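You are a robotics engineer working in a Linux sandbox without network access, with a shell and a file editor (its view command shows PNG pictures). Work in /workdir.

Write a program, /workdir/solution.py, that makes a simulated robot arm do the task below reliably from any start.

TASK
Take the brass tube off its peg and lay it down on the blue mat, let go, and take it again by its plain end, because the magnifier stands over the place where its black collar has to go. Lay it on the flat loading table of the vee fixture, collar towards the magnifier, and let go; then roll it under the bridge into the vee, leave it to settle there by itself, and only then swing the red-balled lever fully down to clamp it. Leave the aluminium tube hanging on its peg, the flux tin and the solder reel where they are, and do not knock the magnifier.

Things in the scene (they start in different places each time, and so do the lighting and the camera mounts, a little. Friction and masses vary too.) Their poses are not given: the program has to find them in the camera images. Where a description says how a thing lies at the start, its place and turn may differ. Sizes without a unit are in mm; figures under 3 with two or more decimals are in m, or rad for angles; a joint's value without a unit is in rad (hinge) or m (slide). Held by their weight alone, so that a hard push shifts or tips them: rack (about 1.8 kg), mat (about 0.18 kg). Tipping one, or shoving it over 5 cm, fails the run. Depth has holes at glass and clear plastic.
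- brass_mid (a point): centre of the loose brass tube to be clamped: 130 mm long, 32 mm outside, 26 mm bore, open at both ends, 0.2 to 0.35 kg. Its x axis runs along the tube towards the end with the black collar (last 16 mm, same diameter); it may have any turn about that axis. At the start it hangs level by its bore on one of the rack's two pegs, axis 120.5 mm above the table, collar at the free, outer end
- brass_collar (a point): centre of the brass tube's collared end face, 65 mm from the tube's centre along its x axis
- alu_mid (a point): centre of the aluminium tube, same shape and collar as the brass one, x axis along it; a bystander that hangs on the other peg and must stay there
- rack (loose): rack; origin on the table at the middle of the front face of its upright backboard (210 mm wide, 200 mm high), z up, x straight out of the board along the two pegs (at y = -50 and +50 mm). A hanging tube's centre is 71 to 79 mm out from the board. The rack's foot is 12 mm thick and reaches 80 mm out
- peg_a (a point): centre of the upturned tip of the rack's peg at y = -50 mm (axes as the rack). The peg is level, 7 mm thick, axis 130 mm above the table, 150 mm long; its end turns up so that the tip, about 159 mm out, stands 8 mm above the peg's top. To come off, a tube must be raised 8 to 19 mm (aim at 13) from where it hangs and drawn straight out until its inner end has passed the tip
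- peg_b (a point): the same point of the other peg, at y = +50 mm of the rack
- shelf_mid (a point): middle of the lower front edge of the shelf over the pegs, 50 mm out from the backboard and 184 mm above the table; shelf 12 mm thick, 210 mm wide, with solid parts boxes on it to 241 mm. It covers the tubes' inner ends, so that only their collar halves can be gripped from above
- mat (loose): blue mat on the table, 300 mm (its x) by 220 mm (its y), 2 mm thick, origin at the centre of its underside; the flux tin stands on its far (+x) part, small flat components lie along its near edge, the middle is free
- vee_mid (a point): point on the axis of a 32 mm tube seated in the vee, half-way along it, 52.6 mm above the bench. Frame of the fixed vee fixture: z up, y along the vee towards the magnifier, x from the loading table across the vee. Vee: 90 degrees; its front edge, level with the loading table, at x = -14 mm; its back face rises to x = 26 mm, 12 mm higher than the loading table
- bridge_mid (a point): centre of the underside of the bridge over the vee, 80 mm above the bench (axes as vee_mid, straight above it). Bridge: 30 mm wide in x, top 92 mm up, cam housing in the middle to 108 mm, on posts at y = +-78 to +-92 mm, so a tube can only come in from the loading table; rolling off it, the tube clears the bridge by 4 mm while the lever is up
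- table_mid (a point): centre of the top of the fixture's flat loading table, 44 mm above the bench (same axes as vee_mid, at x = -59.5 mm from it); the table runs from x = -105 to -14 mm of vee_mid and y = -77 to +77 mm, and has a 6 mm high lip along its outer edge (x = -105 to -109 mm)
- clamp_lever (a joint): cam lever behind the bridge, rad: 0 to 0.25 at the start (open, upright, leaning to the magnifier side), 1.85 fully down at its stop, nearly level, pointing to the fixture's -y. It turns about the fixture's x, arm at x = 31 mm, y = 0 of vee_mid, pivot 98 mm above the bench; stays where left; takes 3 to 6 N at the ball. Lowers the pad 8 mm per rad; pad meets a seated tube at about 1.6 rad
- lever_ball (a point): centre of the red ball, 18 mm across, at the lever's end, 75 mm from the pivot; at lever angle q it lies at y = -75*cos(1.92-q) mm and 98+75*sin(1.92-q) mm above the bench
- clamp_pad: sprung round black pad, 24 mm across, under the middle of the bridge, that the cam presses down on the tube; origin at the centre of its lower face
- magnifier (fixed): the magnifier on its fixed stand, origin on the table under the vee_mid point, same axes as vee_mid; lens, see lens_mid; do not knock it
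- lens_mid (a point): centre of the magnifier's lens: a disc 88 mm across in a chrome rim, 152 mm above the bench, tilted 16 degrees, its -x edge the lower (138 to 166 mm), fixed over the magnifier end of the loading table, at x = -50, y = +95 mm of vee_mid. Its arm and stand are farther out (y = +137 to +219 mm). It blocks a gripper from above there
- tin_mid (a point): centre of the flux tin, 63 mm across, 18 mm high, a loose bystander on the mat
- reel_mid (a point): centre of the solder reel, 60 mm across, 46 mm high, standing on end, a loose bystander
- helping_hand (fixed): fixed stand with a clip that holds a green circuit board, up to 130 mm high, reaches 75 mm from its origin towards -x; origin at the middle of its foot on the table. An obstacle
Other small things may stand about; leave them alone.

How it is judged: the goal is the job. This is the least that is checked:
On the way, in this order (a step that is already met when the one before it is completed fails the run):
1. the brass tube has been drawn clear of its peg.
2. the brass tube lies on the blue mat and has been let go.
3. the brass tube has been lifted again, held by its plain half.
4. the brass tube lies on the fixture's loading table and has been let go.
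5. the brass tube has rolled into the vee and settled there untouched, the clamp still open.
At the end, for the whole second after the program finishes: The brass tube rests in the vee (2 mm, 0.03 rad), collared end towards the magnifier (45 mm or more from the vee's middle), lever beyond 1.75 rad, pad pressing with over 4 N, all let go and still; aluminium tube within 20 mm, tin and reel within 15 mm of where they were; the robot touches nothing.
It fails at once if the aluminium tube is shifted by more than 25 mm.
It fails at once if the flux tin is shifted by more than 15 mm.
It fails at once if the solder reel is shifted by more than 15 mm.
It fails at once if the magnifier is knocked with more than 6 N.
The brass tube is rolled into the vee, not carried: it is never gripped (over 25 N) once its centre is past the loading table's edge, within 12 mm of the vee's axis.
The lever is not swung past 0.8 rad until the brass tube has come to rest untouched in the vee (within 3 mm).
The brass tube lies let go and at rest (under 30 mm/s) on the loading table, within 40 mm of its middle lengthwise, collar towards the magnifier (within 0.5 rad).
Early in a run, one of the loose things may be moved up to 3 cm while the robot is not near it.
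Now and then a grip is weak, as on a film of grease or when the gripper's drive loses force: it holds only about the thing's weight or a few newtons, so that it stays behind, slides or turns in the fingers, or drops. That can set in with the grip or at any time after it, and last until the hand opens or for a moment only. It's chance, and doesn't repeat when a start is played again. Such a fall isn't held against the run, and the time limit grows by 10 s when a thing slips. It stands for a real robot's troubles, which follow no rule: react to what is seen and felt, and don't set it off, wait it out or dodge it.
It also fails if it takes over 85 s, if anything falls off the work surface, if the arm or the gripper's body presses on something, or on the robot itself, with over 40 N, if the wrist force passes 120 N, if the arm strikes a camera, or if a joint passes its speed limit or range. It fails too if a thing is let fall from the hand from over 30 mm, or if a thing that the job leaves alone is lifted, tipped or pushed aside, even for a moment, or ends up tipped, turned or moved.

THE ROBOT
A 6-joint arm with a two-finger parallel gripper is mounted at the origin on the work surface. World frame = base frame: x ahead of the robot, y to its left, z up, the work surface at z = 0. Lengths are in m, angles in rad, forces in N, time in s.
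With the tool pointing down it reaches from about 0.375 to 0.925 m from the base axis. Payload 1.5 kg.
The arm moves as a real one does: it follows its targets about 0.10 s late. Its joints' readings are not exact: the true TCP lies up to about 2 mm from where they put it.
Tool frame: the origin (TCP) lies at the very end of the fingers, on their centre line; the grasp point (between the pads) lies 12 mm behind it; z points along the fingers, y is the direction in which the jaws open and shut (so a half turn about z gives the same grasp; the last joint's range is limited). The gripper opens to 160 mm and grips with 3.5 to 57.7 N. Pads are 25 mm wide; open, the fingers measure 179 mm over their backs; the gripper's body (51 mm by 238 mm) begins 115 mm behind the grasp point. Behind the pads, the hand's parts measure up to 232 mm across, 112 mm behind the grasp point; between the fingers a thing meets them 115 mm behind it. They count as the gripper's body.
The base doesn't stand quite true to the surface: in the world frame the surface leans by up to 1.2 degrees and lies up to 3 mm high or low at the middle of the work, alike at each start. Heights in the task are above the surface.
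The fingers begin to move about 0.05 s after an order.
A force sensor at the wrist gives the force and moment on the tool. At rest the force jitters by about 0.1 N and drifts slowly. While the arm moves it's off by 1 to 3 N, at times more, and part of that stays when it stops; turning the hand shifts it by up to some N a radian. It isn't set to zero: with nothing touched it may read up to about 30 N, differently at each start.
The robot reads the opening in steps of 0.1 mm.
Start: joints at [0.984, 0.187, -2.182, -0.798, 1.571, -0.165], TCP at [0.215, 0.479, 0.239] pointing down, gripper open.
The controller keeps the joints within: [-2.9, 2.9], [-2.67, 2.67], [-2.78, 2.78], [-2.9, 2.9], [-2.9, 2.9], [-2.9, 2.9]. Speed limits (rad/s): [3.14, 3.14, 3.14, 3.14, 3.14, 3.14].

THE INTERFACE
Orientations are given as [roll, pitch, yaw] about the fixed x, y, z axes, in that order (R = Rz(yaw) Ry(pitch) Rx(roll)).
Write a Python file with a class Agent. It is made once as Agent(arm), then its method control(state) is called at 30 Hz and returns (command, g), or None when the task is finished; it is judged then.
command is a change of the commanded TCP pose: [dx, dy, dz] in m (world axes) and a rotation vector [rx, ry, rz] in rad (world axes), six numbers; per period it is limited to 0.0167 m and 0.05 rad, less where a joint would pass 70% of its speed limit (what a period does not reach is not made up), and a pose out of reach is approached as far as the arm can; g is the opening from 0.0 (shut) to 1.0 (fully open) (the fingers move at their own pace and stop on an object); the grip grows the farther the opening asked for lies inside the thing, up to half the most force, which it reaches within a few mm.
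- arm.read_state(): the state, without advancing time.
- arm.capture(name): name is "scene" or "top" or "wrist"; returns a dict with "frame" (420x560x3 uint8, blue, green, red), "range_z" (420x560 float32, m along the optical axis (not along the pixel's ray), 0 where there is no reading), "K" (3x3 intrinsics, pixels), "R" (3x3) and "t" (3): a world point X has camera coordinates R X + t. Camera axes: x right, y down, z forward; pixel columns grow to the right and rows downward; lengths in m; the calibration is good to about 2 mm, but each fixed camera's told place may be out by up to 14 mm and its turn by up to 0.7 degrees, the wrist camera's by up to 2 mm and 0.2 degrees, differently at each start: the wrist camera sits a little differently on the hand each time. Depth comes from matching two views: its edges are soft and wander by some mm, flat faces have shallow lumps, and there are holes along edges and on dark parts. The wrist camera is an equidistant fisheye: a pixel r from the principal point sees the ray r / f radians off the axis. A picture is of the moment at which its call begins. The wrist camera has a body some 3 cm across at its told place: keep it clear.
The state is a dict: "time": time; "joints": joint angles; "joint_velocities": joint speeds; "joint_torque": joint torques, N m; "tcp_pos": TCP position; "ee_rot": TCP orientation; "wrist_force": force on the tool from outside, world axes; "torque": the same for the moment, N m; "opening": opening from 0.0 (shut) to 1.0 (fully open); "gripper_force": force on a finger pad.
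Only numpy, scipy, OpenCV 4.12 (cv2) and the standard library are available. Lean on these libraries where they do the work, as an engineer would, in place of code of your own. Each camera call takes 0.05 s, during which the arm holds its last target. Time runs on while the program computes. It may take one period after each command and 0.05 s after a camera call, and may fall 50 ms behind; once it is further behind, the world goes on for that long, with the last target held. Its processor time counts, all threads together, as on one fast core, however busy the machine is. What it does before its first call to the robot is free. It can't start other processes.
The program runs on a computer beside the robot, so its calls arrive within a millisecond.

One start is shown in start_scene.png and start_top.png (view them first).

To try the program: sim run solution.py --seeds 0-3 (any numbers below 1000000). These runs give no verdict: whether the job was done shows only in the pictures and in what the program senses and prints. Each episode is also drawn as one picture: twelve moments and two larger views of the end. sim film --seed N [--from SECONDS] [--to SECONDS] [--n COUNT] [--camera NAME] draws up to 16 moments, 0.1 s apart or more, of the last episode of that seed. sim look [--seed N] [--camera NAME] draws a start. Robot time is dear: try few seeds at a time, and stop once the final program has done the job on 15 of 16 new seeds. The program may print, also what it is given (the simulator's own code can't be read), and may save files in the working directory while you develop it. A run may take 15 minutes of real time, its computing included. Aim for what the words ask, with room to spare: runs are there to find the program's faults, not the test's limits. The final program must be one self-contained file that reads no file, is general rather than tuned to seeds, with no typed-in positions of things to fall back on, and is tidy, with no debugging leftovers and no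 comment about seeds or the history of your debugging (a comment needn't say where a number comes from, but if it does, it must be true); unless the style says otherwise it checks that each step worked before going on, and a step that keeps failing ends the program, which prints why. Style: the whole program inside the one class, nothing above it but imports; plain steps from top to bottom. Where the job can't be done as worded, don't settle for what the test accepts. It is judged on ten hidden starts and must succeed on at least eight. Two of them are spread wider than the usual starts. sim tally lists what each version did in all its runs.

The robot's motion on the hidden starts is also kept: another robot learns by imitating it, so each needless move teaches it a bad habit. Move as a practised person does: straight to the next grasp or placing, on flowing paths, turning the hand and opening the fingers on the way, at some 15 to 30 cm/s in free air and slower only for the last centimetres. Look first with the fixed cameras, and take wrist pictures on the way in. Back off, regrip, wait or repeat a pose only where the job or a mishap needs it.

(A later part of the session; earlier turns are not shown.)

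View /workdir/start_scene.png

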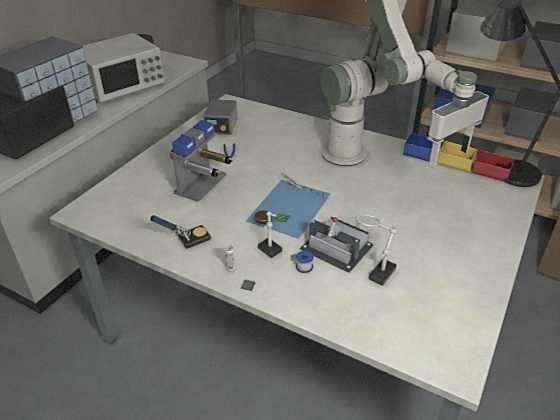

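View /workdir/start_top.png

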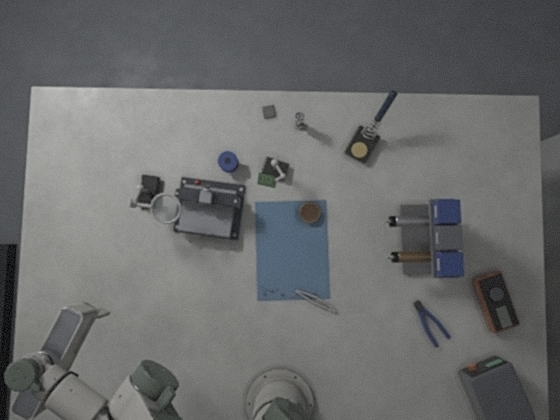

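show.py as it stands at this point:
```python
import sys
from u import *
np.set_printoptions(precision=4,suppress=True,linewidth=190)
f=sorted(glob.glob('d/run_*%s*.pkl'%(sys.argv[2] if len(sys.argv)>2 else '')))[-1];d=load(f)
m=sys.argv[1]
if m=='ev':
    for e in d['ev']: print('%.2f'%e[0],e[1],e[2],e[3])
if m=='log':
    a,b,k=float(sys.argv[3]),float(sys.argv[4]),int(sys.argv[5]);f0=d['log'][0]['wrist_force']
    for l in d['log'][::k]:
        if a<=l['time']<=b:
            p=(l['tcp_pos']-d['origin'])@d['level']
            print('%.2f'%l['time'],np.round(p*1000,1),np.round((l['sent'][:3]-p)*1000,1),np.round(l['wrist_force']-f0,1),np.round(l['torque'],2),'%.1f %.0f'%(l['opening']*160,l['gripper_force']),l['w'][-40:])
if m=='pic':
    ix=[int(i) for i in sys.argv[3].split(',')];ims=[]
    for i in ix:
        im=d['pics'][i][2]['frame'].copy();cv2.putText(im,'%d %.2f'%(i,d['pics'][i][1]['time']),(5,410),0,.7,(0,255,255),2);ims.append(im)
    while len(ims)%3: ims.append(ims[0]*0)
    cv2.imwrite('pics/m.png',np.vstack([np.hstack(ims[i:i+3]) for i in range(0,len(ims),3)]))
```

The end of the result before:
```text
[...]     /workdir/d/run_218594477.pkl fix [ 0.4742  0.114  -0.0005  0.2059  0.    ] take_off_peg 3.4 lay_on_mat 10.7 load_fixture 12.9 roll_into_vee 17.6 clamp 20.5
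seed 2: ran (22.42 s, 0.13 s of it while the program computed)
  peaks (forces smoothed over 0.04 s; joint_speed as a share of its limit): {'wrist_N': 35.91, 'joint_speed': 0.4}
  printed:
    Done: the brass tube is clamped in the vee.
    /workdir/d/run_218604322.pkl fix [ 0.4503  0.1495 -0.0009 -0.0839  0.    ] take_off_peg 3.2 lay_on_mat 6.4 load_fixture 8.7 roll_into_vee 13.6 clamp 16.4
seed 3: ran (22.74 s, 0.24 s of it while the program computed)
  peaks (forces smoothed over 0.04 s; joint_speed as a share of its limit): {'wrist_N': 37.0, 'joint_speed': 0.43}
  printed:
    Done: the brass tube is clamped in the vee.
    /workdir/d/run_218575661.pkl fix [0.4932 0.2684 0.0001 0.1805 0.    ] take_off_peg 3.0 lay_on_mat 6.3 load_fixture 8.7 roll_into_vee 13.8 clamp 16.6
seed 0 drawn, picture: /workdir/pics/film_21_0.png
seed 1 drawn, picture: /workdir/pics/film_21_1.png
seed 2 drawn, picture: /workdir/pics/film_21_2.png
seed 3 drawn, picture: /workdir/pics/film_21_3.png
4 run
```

```bash
cd /workdir; python3 show.py ev 585638 | tail -22; python3 show.py log 585638 13 17 3;  python3 show.py ev 594477; python3 show.py log 594477 21 26 3; python3 show.py log 604322 19 22 2;python3 show.py ev 604322 | tail -6;python3 show.py ev 575661 | tail -6
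```

View /workdir/pics/film_21_0.png

```text
10.86 18 measure_held [ 0.0383  0.      0.0095  0.0096 -0.0047]
11.31 19 find_tube [ 0.4148  0.0709  0.0709  1.5619 -0.0062]
11.31 19 measure_held [ 0.0382 -0.      0.0094  0.0107 -0.0064]
11.76 20 find_tube [ 0.4066  0.1643  0.0817  1.5847 -0.0041]
11.76 20 measure_held [ 0.0382  0.      0.0095  0.0091 -0.0038]
12.04 21 find_tube [ 0.4022  0.2227  0.0864  1.6003 -0.007 ]
12.04 21 measure_held [ 0.0381 -0.      0.0095  0.0097 -0.0054]
12.04 21 fit_fixture [ 0.455   0.3112 -0.0013  0.0905  0.    ]
12.26 22 find_tube [ 0.3983  0.2677  0.0885  1.6204 -0.0046]
12.26 22 measure_held [ 0.0381 -0.0001  0.0095  0.0143 -0.0059]
13.09 22 halt [0.4018 0.2668 0.0487 1.6473 0.0002]
13.14 23 find_tube [ 0.3988  0.3048  0.0585  1.6602 -0.0001]
13.14 23 measure_held [ 0.0381  0.0002  0.0098  0.013  -0.0003]
13.56 24 find_tube [ 0.4006  0.3056  0.0585  1.6581 -0.0002]
16.44 25 fit_fixture [ 0.4557  0.3363 -0.0002  0.0521  0.    ]
16.44 25 tube_before_bridge (np.float64(-0.020567992872506137), np.int64(2042))
19.19 26 fit_fixture [ 0.456   0.3364 -0.0001  0.0574  0.    ]
19.19 26 tube_before_bridge (np.float64(-0.022734555075014012), np.int64(1389))
22.04 27 fit_fixture [ 0.4562  0.3369 -0.0001  0.0566  0.    ]
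22.04 27 tube_before_bridge (np.float64(-0.022642058790010446), np.int64(1447))
24.89 28 fit_fixture [ 0.4563  0.3372 -0.0001  0.063   0.    ]
24.89 28 tube_before_bridge (np.float64(-0.02312146928693766), np.int64(1430))
13.03 [401.7 266.6  50.1] [-0.6  0.5 -3.3] [-0.3 -0.7 -3.3] [ 0.02 -0.14 -0.05] 31.7 29 ture/put_on_table/set_down/settle/follow
13.18 [403.5 267.7  48.7] [-1.7 -0.9  0.1] [-2.3 -0.6 10.6] [-0.11  0.29 -0.03] 31.7 29 load_fixture/release/let_go/pause
13.28 [402.1 267.1  48.4] [-0.2 -0.3  0.3] [-1.7 -0.4 -1.8] [ 0.09 -0.04 -0.05] 41.3 0 load_fixture/release/let_go/pause
13.38 [402.9 267.4  49.7] [-1.  -0.6  1.6] [-0.3  0.2  0.2] [ 0.14 -0.17 -0.05] 48.9 0 load_fixture/release/move/follow
13.47 [401.8 267.   50.6] [ 0.  -0.2 10.1] [-1.4  0.3 -0.7] [ 0.15 -0.13 -0.05] 49.8 0 load_fixture/release/glance
13.62 [402.6 267.4  61.9] [-1.7  0.1 12.6] [-0.2  1.3 -0. ] [ 0.28 -0.26 -0.04] 50.0 0 roll_into_vee/move/follow
13.72 [401.9 267.1  73.1] [-4.5  3.   9. ] [-1.6  0.7  0.2] [ 0.19 -0.15 -0.04] 50.0 0 roll_into_vee/move/follow
13.82 [400.9 269.4  83.5] [-9.7  5.3  2. ] [-1.1 -0.6  0.5] [ 0.11 -0.18 -0.04] 50.0 0 roll_into_vee/move/follow
13.93 [395.4 273.6  88.1] [-12.2   7.1  -2. ] [-0.6 -1.4  0.9] [ 0.1  -0.17 -0.05] 50.0 0 roll_into_vee/move/follow
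14.03 [386.7 278.9  88.4] [-11.4   7.8  -1.6] [-1.7 -0.6 -0. ] [ 0.13 -0.12 -0.05] 49.2 0 roll_into_vee/move/follow
14.12 [378.  284.7  88.3] [-9.5  7.  -3. ] [-0.4  0.6  0.2] [ 0.13 -0.12 -0.06] 34.4 0 roll_into_vee/move/follow
14.22 [371.5 290.6  88.3] [-7.   4.2 -9.1] [-0.3  0.9  0.4] [ 0.13 -0.08 -0.06] 14.7 0 roll_into_vee/follow
14.32 [367.6 294.7  84.3] [ -4.5   1.1 -15.4] [-0.4  0.7  0.5] [ 0.13 -0.1  -0.05] 2.9 0 roll_into_vee/follow
14.43 [365.5 296.2  74.8] [ -2.2  -0.4 -15.2] [-0.8  0.4 -0.1] [ 0.13 -0.11 -0.04] 1.2 0 roll_into_vee/move/follow
14.53 [364.3 295.5  63.4] [ 1.1  0.5 -8.7] [ 0.2  0.3 -0. ] [ 0.11 -0.15 -0.06] 1.1 0 roll_into_vee/move/follow
14.62 [364.  295.4  56. ] [ 6.   1.  -2.3] [-1.  -0.3 -1.3] [ 0.12 -0.07 -0.05] 1.1 0 roll_into_vee/move/follow
14.72 [368.9 296.2  54.7] [ 7.7  0.8 -0.9] [-0.8 -0.6 -0.2] [ 0.11 -0.09 -0.05] 1.1 0 roll_into_vee/move/follow
14.82 [375.7 297.3  55. ] [ 7.8  0.4 -1.2] [-1.6  0.5  0.3] [ 0.12  0.05 -0.04] 1.1 0 roll_into_vee/move/follow
14.93 [383.  297.7  54.9] [ 7.5  0.6 -1.2] [-0.7 -0.6  0.1] [ 0.09  0.04 -0.05] 1.1 0 roll_into_vee/move/follow
15.03 [389.9 298.1  54.9] [ 7.6  0.8 -1.1] [-1.4 -0.5  0.4] [ 0.09  0.05 -0.05] 1.1 0 roll_into_vee/move/follow
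15.12 [396.7 298.8  54.9] [ 7.7  0.8 -1.2] [-1.8  0.4  0.8] [ 0.14  0.1  -0.04] 1.1 0 roll_into_vee/follow
15.22 [403.7 299.4  54.9] [ 6.7  0.7 -1.2] [-1.   0.7  0.9] [ 0.18  0.1  -0.05] 1.1 1 roll_into_vee/follow
15.32 [410.1 299.9  54.8] [ 4.   0.5 -1. ] [-1.1  0.6  0.1] [ 0.19  0.01 -0.04] 1.1 0 roll_into_vee/follow
15.43 [414.3 300.   54.6] [0.1 0.5 1.5] [0.6 0.2 0.4] [ 0.12 -0.1  -0.05] 1.1 0 roll_into_vee/move/follow
15.53 [414.1 299.5  54.7] [-2.4  0.7  7.7] [-0.5 -0.1 -1.7] [ 0.12 -0.11 -0.05] 1.1 0 roll_into_vee/move/follow
15.62 [413.  298.9  60.6] [-5.9  0.8 12.2] [ 1.9  0.4 -0.5] [ 0.13 -0.2  -0.05] 1.1 0 roll_into_vee/move/follow
15.72 [408.7 298.5  70.5] [-6.6  0.8 14.2] [ 0.9  0.1 -0.2] [ 0.12 -0.14 -0.05] 5.4 0 roll_into_vee/move/follow
15.82 [403.9 298.4  82.9] [-5.4  0.9 14. ] [ 0.1  0.3 -0. ] [ 0.11 -0.12 -0.04] 23.0 0 roll_into_vee/move/follow
15.93 [399.7 298.2  95.3] [-2.9  1.5 14.1] [ 0.3  0.4 -1.4] [ 0.12 -0.11 -0.06] 37.5 0 roll_into_vee/move/follow
16.02 [397.2 298.4 107.8] [-0.3  2.2 14.5] [ 0.2 -0.9  0.3] [ 0.12 -0.14 -0.05] 39.8 0 roll_into_vee/move/follow
16.12 [395.9 298.7 120.1] [ 1.6  2.9 15.2] [ 0.1 -0.  -0.9] [ 0.11 -0.11 -0.05] 39.9 0 roll_into_vee/move/follow
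16.23 [396.7 299.8 133.2] [ 1.4  2.9 15. ] [ 0.4 -0.2 -0.6] [ 0.14 -0.15 -0.05] 40.1 0 roll_into_vee/move/follow
16.32 [397.2 300.7 146.1] [ 1.5  3.  15. ] [ 0.4 -0.1 -0. ] [ 0.14 -0.13 -0.05] 40.1 0 roll_into_vee/move/follow
16.48 [398.  302.3 166.4] [ 1.5  3.  13.2] [-1.5 -0.3  1.2] [ 0.09 -0.1  -0.07] 40.1 0 roll_into_vee/move/follow
16.57 [398.1 302.7 177. ] [1.7 4.1 7.1] [-1.8 -1.7 -1.3] [-0.   -0.07 -0.04] 40.1 0 roll_into_vee/move/follow
16.68 [400.4 305.4 186.1] [-0.6  3.3 -6. ] [-0.4 -0.1  2.3] [ 0.07 -0.17 -0.04] 40.1 0 roll_into_vee/move/follow
16.77 [400.4 307.5 183.7] [ -0.9   3.6 -15.3] [-1.4 -0.4  1.4] [ 0.08 -0.1  -0.04] 40.1 0 roll_into_vee/move/follow
16.88 [400.6 310.  173.2] [ -1.5   3.5 -17.5] [ 0.5 -0.3  1.3] [ 0.13 -0.18 -0.04] 40.1 0 roll_into_vee/move/follow
16.98 [398.9 311.7 158.6] [ -0.1   4.2 -15.7] [-1.2 -0.  -0.2] [ 0.12 -0.12 -0.05] 40.1 0 roll_into_vee/move/follow
0.10 1 fit_fixture [ 0.4625  0.1182 -0.0002  0.1861  0.    ]
0.10 1 find_tube [ 0.4726 -0.3885  0.1192  1.7392  0.0002]
0.15 1 halt [ 0.2154  0.4772  0.2412  1.1489 -0.0065]
2.23 2 fit_fixture [ 0.4715  0.1147 -0.0001  0.2054  0.    ]
3.27 3 find_tube [ 0.484  -0.3957  0.1197  1.7489  0.0016]
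3.62 4 find_tube [ 0.4838 -0.3968  0.1197  1.7589  0.0047]
4.74 5 find_tube [ 0.4829 -0.3973  0.1195  1.7687  0.0074]
4.74 5 measure_held [-0.0223  0.0011  0.0106  0.01    0.0068]
5.29 6 find_tube [ 0.4829 -0.3974  0.1303  1.7617  0.0758]
5.29 6 measure_held [-0.0219  0.0013  0.0083  0.0027  0.0772]
5.38 7 find_tube [ 0.4827 -0.3973  0.1307  1.7624  0.0775]
5.38 7 measure_held [-0.0218  0.0013  0.0083  0.0034  0.0784]
7.06 8 find_tube [ 0.4843 -0.3985  0.1197  1.7663  0.0019]
7.41 9 find_tube [ 0.4842 -0.3985  0.1197  1.7644  0.0002]
7.62 10 find_tube [ 0.4841 -0.3984  0.1197  1.7652  0.0034]
8.74 11 find_tube [ 0.4831 -0.3989  0.1195  1.7754  0.0037]
8.74 11 measure_held [-0.0222  0.0012  0.0107  0.0102  0.0037]
9.29 12 find_tube [ 0.4832 -0.399   0.1329  1.7723  0.0063]
9.29 12 measure_held [-0.0221  0.0012  0.0107  0.007   0.0081]
9.74 13 find_tube [ 0.4794 -0.3763  0.1323  1.7629  0.0019]
9.74 13 measure_held [-0.0222  0.0011  0.0107  0.009   0.0077]
10.19 14 find_tube [ 0.4693 -0.3192  0.1329  1.7591 -0.0033]
10.19 14 measure_held [-0.0226  0.0012  0.0107  0.0071  0.0052]
10.64 15 find_tube [ 0.4584 -0.2618  0.1329  1.7628  0.0007]
10.64 15 measure_held [-0.0225  0.0011  0.0107  0.0109  0.0093]
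10.76 16 free_spot [ 0.5125 -0.1425  0.0175  1.7689  0.    ]
11.11 17 find_tube [ 0.4597 -0.211   0.1228  1.7581 -0.0032]
11.11 17 measure_held [-0.0227  0.0012  0.0107  0.0062  0.0074]
11.36 18 find_tube [ 0.4822 -0.1806  0.0882  1.7609  0.0023]
11.36 18 measure_held [-0.0228  0.0012  0.0107  0.0063  0.0058]
12.49 18 halt [ 0.5098 -0.1202  0.006   1.7626 -0.0014]
12.54 19 find_tube [ 0.513  -0.1428  0.0168  1.7724  0.003 ]
12.54 19 measure_held [-0.0227  0.0012  0.0107  0.0098  0.0044]
12.96 20 find_tube [ 0.5169 -0.143   0.0168  1.7702  0.003 ]
13.44 21 find_tube [ 0.5163 -0.1439  0.0171  1.7709  0.0008]
14.53 22 find_tube [ 0.5159 -0.1437  0.017   1.7662  0.0007]
14.53 22 measure_held [ 0.0392  0.0011  0.0101 -0.0049  0.0017]
14.97 23 find_tube [ 0.5115 -0.1373  0.0484  1.7599 -0.0074]
14.97 23 measure_held [ 0.0391  0.0012  0.0098 -0.0084 -0.0065]
15.43 24 find_tube [ 0.4827 -0.072   0.1092  1.7639 -0.0073]
15.43 24 measure_held [ 0.0396  0.0011  0.0098 -0.0088 -0.0063]
15.88 25 find_tube [ 0.4485  0.0059  0.1409  1.7721 -0.0069]
15.88 25 measure_held [ 0.0396  0.0012  0.0098 -0.0051 -0.0048]
15.99 26 find_tube [ 0.4404  0.0244  0.1362  1.7736 -0.0066]
15.99 26 measure_held [ 0.0395  0.0012  0.0098 -0.006  -0.0045]
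15.99 26 fit_fixture [ 0.4734  0.1132 -0.0007  0.2051  0.    ]
16.34 27 find_tube [ 0.4245  0.0649  0.0879  1.7718 -0.0051]
16.34 27 measure_held [ 0.0395  0.0011  0.0098 -0.0072 -0.0048]
17.21 27 halt [ 0.4277  0.0614  0.0485  1.7827 -0.0006]
17.26 28 find_tube [0.4182 0.1    0.0586 1.7779 0.0022]
17.26 28 measure_held [ 0.0398  0.0012  0.0101 -0.0048  0.0028]
17.68 29 find_tube [ 0.4195  0.1005  0.0587  1.776  -0.0011]
20.59 30 fit_fixture [ 0.4742  0.114  -0.0005  0.2059  0.    ]
20.59 30 tube_before_bridge (np.float64(0.0012257232856156923), np.int64(448))
20.59 30 find_ball (array([0.0318, 0.016 , 0.1728]), np.float64(0.1385099159409393))
21.21 31 find_ball (array([0.0298, 0.0188, 0.1715]), np.float64(0.09879979459700738))
23.41 31 halt [0.5178 0.0648 0.1405 1.7784 0.0044]
24.49 32 find_ball (array([ 0.0306, -0.0617,  0.1421]), np.float64(1.299108338282763))
24.84 33 find_ball (array([ 0.0308, -0.0616,  0.1419]), np.float64(1.3006040654396078))
26.84 33 halt [0.522  0.0466 0.0977 1.777  0.0014]
26.84 33 halt [0.522  0.0466 0.0977 1.777  0.0014]
27.93 34 find_ball (array([ 0.0309, -0.075 ,  0.1045]), np.float64(1.8335345187685559))
21.02 [451.2 115.3 196.7] [25.9 10.5 -1. ] [0.4 0.6 0.4] [-0.08  0.02 -0.02] 40.1 0 clamp/follow
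21.12 [469.9 123.2 196.2] [24.6  9.9 -0.1] [0.7 1.6 0.3] [-0.04 -0.03 -0.02] 40.1 0 clamp/glance
21.27 [492.2 131.8 196.3] [ 9.5  4.4 -1.4] [ 1.3 -0.   0.1] [-0.17 -0.07 -0.02] 40.1 0 clamp/move/follow
21.38 [498.5 134.9 195.3] [ 3.1  1.7 -4.1] [ 0.8 -0.4  0.4] [-0.06 -0.09 -0.03] 40.1 0 clamp/move/follow
21.48 [500.  135.8 192.3] [ 1.1  1.2 -7.2] [ 0.1  0.7 -0.1] [-0.06  0.03 -0.02] 40.1 0 clamp/move/follow
21.57 [501.  136.2 187.5] [-0.4  1.3 -9.4] [-0.2  0.   0.9] [-0.06 -0.01 -0.02] 40.1 0 clamp/settle/follow
21.68 [500.1 136.6 179.9] [-0.1  1.4 -8.3] [0.3 0.5 0.1] [-0.06  0.01 -0.02] 40.1 0 clamp/settle/follow
21.77 [499.5 137.1 172.6] [ 0.2  1.2 -5.4] [ 1.   0.3 -0.2] [-0.05  0.   -0.02] 40.1 0 clamp/settle/follow
21.88 [499.2 137.5 167.5] [ 0.4  1.  -2.4] [ 0.3 -0.  -0.2] [-0.06  0.01 -0.02] 40.1 0 clamp/settle/follow
21.98 [499.3 137.8 165.3] [ 0.2  0.7 -0.4] [-0.1  0.1 -0.7] [-0.07  0.01 -0.02] 40.1 0 clamp/settle/follow
22.07 [499.7 137.9 165.4] [-0.2  0.6 -0.4] [0.5 0.4 0.1] [-0.06  0.01 -0.02] 40.1 0 clamp/close_on/pause
22.18 [499.8 137.9 165.5] [-0.3  0.6 -0.5] [ 0.1  0.5 -0.3] [-0.06  0.02 -0.02] 30.3 0 clamp/close_on/pause
22.27 [502.2 138.  166.2] [-2.6  0.5 -1.2] [ 17.4   2.7 -12.4] [ 0.46 -3.3  -0.01] 16.7 29 clamp/close_on/pause
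22.38 [502.  137.9 166.3] [-2.1 -1.3 -0.9] [ 19.5   2.4 -18.5] [ 0.63 -4.4   0.01] 16.8 29 clamp/swing/move/follow
22.48 [502.  137.8 166.3] [-1.  -6.4 -0.2] [ 19.2   4.8 -17.8] [ 0.88 -4.3  -0.01] 16.8 29 clamp/swing/move/follow
22.57 [502.7 134.9 166.8] [  0.1 -11.8  -0.1] [ 16.3   6.6 -14.5] [ 1.16 -3.5  -0.03] 16.8 29 clamp/swing/move/follow
22.68 [504.1 128.8 167.6] [  0.7 -15.5  -1.2] [ 12.8   6.9 -11.8] [ 1.59 -2.69 -0.01] 16.7 29 clamp/swing/move/follow
22.77 [506.1 120.  167.9] [  0.8 -16.3  -3.1] [ 9.5  7.6 -6.2] [ 1.73 -2.   -0.01] 16.7 29 clamp/swing/move/follow
22.88 [508.  110.9 167.1] [  0.8 -16.4  -5.2] [ 7.4  8.5 -5.7] [ 1.88 -1.64 -0.01] 16.7 29 clamp/swing/move/follow
22.98 [510.1 101.2 164.8] [  0.5 -15.6  -7.1] [ 4.4  6.9 -0.9] [ 1.6  -0.84 -0.01] 16.7 29 clamp/swing/move/follow
23.07 [512.2  91.7 161.2] [  0.  -14.3  -8.8] [1.9 6.5 1.2] [ 1.3  -0.36 -0.  ] 16.7 29 clamp/swing/move/follow
23.18 [514.1  82.7 156.3] [ -0.5 -12.8 -10.3] [2.3 4.9 2.5] [ 1.14 -0.23 -0.01] 16.7 29 clamp/swing/move/follow
23.27 [515.8  74.2 150. ] [ -1.2 -10.9 -11.3] [2.7 5.6 2.8] [ 1.23 -0.66 -0.01] 16.7 29 clamp/swing/move/follow
23.38 [517.3  67.  143. ] [ -2.1  -9.3 -12.4] [3.  4.6 3.4] [ 1.17 -0.73 -0.02] 16.7 29 clamp/swing/move/follow
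23.48 [518.1  61.1 135.6] [-0.4  3.8  4.8] [12.   2.  -0.6] [ 0.79 -2.74 -0.  ] 17.6 6 clamp/let_go/pause
23.57 [516.7  63.  138.4] [1.  1.8 3.3] [-0.2  2.3  0.5] [ 0.1   0.01 -0.02] 29.1 0 clamp/move/follow
23.68 [517.9  63.2 141.6] [-0.1  1.6  5.6] [0.5 0.5 0.2] [-0.03 -0.03 -0.02] 31.7 0 clamp/move/follow
23.77 [516.2  63.4 144.8] [ 1.5  1.4 12.2] [ 0.3 -0.  -0.8] [-0.08  0.01 -0.02] 32.0 0 clamp/move/follow
23.88 [516.7  63.7 154.2] [ 1.1  1.2 15.7] [ 0.4  1.  -0.5] [-0.07 -0.01 -0.02] 32.0 0 clamp/move/follow
23.98 [517.3  63.7 167.3] [ 0.5  1.1 15.7] [1.3 1.6 0.4] [-0.06  0.01 -0.02] 32.0 0 clamp/settle/follow
24.07 [517.6  63.7 180.9] [ 0.2  1.1 13.7] [0.1 0.7 0.1] [-0.07  0.   -0.03] 32.0 0 clamp/settle/follow
24.18 [518.   63.8 193.7] [-0.2  1.   8.5] [0.2 0.6 1.8] [-0.06  0.01 -0.02] 32.0 0 clamp/settle/follow
24.27 [518.4  63.8 202.8] [-0.6  1.   2.5] [0.9 0.1 1.7] [-0.07  0.02 -0.02] 32.0 0 clamp/settle/follow
24.38 [518.3  64.  206.6] [-0.6  0.9 -1.1] [0.4 0.5 0.7] [-0.06  0.   -0.02] 32.0 0 clamp/settle/follow
24.52 [517.3  64.1 205.7] [ 0.4  0.5 -2.3] [ 0.5  0.7 -0.7] [-0.06  0.03 -0.03] 32.0 0 clamp/move/follow
24.62 [518.3  64.1 205. ] [ -0.8  -0.6 -10.4] [-0.2  0.9 -0.2] [-0.06  0.03 -0.02] 38.0 0 clamp/follow
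24.73 [519.9  64.  199.2] [ -2.7  -2.2 -17.8] [1.4 1.3 1.6] [-0.03 -0.02 -0.03] 39.8 0 clamp/follow
24.88 [517.1  61.8 177.1] [ -0.3  -1.8 -10.7] [ 1.   0.5 -1.3] [-0.05 -0.08 -0.03] 40.1 0 clamp/move/follow
24.98 [516.4  61.  167.4] [ 0.4 -1.1 -5.4] [ 1.6  0.4 -0.7] [ 0.01 -0.08 -0.02] 40.1 0 clamp/move/follow
25.07 [516.2  60.2 161.7] [ 0.6 -0.3 -5. ] [ 0.4  0.7 -0.3] [-0.03  0.03 -0.01] 40.1 0 clamp/move/follow
25.18 [518.1  59.9 159. ] [-1.3  0.  -9.2] [1.2 0.7 1.3] [-0.05 -0.02 -0.02] 40.1 0 clamp/settle/follow
25.27 [518.   59.7 152.5] [-1.1  0.3 -9.5] [0.8 0.6 0.6] [-0.07  0.   -0.02] 40.1 0 clamp/settle/follow
25.38 [517.1  59.5 144.7] [-0.2  0.4 -6.5] [-0.2  1.  -0.5] [-0.06  0.01 -0.01] 40.1 0 clamp/settle/follow
25.48 [516.7  59.4 138.9] [ 0.2  0.5 -3.1] [ 0.5  0.6 -0.3] [-0.06  0.   -0.01] 40.1 0 clamp/settle/follow
25.57 [516.9  59.4 136.1] [ 0.   0.6 -0.7] [ 0.2  0.5 -0.2] [-0.06  0.   -0.03] 40.1 0 clamp/settle/follow
25.68 [517.2  59.4 135.8] [-0.3  0.6 -0.4] [ 0.5  0.3 -0.4] [-0.06  0.01 -0.03] 40.1 0 clamp/close_on/pause
25.77 [517.5  59.4 136. ] [-0.6  0.6 -0.6] [0.5 0.6 0.2] [-0.06  0.01 -0.02] 35.6 0 clamp/close_on/pause
25.88 [517.9  59.6 136.3] [-1.   0.4 -0.9] [12.6 -0.4 -8.8] [ 0.03 -3.45 -0.06] 18.0 8 clamp/close_on/pause
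25.98 [518.7  60.2 136.8] [-1.7 -0.7 -2.2] [ 4.1  2.7 -1. ] [ 0.43 -0.59  0.01] 16.7 29 clamp/swing/move/follow
19.05 [478.5 105.4 153.6] [ -0.7 -10.4  -9.3] [-5.5  4.1  2.8] [ 1.14  1.26 -0.01] 16.7 29 clamp/swing/move/follow
19.12 [478.1 100.  149.4] [ -0.7  -9.4 -10. ] [-4.6  3.   4.4] [ 1.02  1.37 -0.01] 16.7 29 clamp/swing/move/follow
19.18 [477.7  95.  144.8] [ -0.7  -8.3 -10.7] [-5.4  3.1  4.1] [ 0.93  1.44 -0.01] 16.7 29 clamp/swing/move/follow
19.25 [477.3  90.4 139.8] [ -0.6  -7.2 -11.3] [-5.9  2.1  4.7] [ 0.84  1.49 -0.01] 16.7 29 clamp/swing/move/follow
19.32 [477.   86.3 134.4] [ -0.6  -6.2 -11.8] [-5.6  2.5  4.5] [ 0.78  1.52 -0.01] 16.7 29 clamp/swing/move/follow
19.38 [476.8  82.7 128.6] [ -0.5  -5.1 -12.1] [-5.5  2.4  3.4] [ 0.73  1.56 -0.02] 16.7 29 clamp/swing/move/follow
19.45 [476.5  79.7 122.6] [ -0.4  -3.8 -11.5] [-6.   2.6  4. ] [ 0.69  1.56 -0.01] 16.7 29 clamp/swing/move/follow
19.52 [476.3  77.2 116.6] [ -0.3  -2.7 -10. ] [-5.3  1.6  4. ] [ 0.69  1.41 -0.02] 16.7 29 clamp/swing/move/follow
19.58 [476.2  75.5 111.2] [-0.3 -1.7 -8.1] [-5.5  2.2  3.8] [ 0.75  1.34 -0.01] 16.7 29 clamp/swing/move/follow
19.65 [476.1  74.4 106.7] [-0.2 -1.  -6.2] [-4.5  2.4  4. ] [ 0.81  1.34 -0.02] 16.7 29 clamp/swing/move/follow
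19.72 [476.1  73.7 103.2] [-0.2 -0.6 -4.8] [-5.   2.   4.5] [ 0.85  1.35 -0.02] 16.7 29 clamp/swing/move/follow
19.78 [476.1  73.4 100.7] [-0.2 -0.4 -4.3] [-5.5  2.6  4.9] [ 0.84  1.46 -0.02] 16.7 29 clamp/swing/settle/follow
19.85 [476.1  73.1  98.8] [-0.2 -0.3 -4.3] [-6.6  2.2  5. ] [ 0.81  1.62 -0.02] 16.7 29 clamp/swing/settle/follow
19.92 [476.1  73.   96.9] [-0.2 -0.1 -4.3] [-6.9  2.8  4.9] [ 0.77  1.69 -0.02] 16.7 29 clamp/swing/settle/follow
19.98 [476.5  72.9  95.8] [ 0. -0. -0.] [-18.5   2.7  26.3] [0.85 4.7  0.02] 16.7 29 clamp/let_go/pause
20.05 [476.3  72.8  95. ] [0.2 0.1 0.8] [-9.9  2.7 12.2] [ 0.64  2.43 -0.03] 17.6 6 clamp/let_go/pause
20.12 [476.6  70.7  95.2] [-0.1  2.2  1.1] [ 0.2 -1.1 -1.1] [-0.07  0.15 -0.03] 26.1 0 clamp/move/follow
20.18 [478.3  71.6  97.1] [-1.8  1.3  1.3] [0.8 1.3 0.9] [ 0.13  0.02 -0.02] 30.6 0 clamp/move/follow
20.25 [477.2  71.   97.3] [-0.8  1.9  5.3] [ 0.3 -0.8 -0.7] [-0.05  0.13 -0.02] 31.7 0 clamp/move/follow
20.32 [476.   71.8  98.9] [0.4 1.1 9.7] [-0.   0.4 -0.6] [ 0.08  0.14 -0.02] 32.0 0 clamp/move/follow
20.38 [475.8  71.5 103.2] [ 0.7  1.4 13.4] [ 0.1 -0.4 -1.2] [ 0.    0.12 -0.03] 32.0 0 clamp/move/follow
20.45 [475.9  71.7 109.9] [ 0.6  1.1 15.4] [ 0.   0.1 -0.1] [ 0.05  0.12 -0.03] 32.0 0 clamp/move/follow
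20.52 [476.1  71.6 118.2] [ 0.4  1.3 15.8] [-0.8 -0.2 -1.4] [ 0.03  0.12 -0.04] 32.0 0 clamp/settle/follow
20.58 [476.5  71.7 127.4] [-0.   1.2 15.2] [ 0.2  0.3 -1.4] [ 0.05  0.12 -0.03] 32.0 0 clamp/settle/follow
20.65 [476.7  71.6 136.5] [-0.2  1.3 13.5] [0.1 1.2 0.2] [ 0.02  0.11 -0.02] 32.0 0 clamp/settle/follow
20.72 [476.8  71.7 145.2] [-0.3  1.2 10.3] [ 0.4  0.7 -0.1] [ 0.04  0.13 -0.03] 32.0 0 clamp/settle/follow
20.78 [477.3  71.6 152.9] [-0.8  1.2  6.2] [0.2 0.5 0.4] [ 0.04  0.12 -0.03] 32.0 0 clamp/settle/follow
20.85 [477.5  71.6 158.5] [-1.   1.2  2.2] [-0.1 -0.3  0.6] [ 0.03  0.12 -0.03] 32.0 0 clamp/settle/follow
20.92 [477.5  71.7 161.7] [-1.   1.1 -0.8] [0.1 0.1 1.2] [ 0.04  0.13 -0.02] 32.0 0 clamp/settle/follow
20.98 [477.2  71.8 162.4] [-0.8  1.1 -1.6] [ 0.4 -0.1  0.5] [ 0.04  0.12 -0.02] 32.0 0 clamp/settle/follow
16.50 24 tube_before_bridge (np.float64(3.628756588358248e-05), np.int64(693))
16.50 24 find_ball (array([0.0309, 0.0155, 0.1724]), np.float64(0.14363170821423998))
17.08 25 find_ball (array([0.0318, 0.0174, 0.1721]), np.float64(0.11924578253726215))
19.98 25 halt [0.4765 0.0729 0.0958 1.4875 0.0013]
19.98 25 halt [0.4765 0.0729 0.0958 1.4875 0.0013]
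21.07 26 find_ball (array([ 0.0318, -0.0744,  0.104 ]), np.float64(1.8390079158339467))
16.68 25 tube_before_bridge (np.float64(-0.0005519102780126954), np.int64(690))
16.68 25 find_ball (array([0.0309, 0.0121, 0.1727]), np.float64(0.18920364311785787))
17.27 26 find_ball (array([0.0312, 0.014 , 0.1725]), np.float64(0.1629871112111283))
20.20 26 halt [0.5379 0.2005 0.0971 1.7519 0.0006]
20.20 26 halt [0.5379 0.2005 0.0971 1.7519 0.0006]
21.28 27 find_ball (array([ 0.0305, -0.0754,  0.1043]), np.float64(1.8360798888197816))
```

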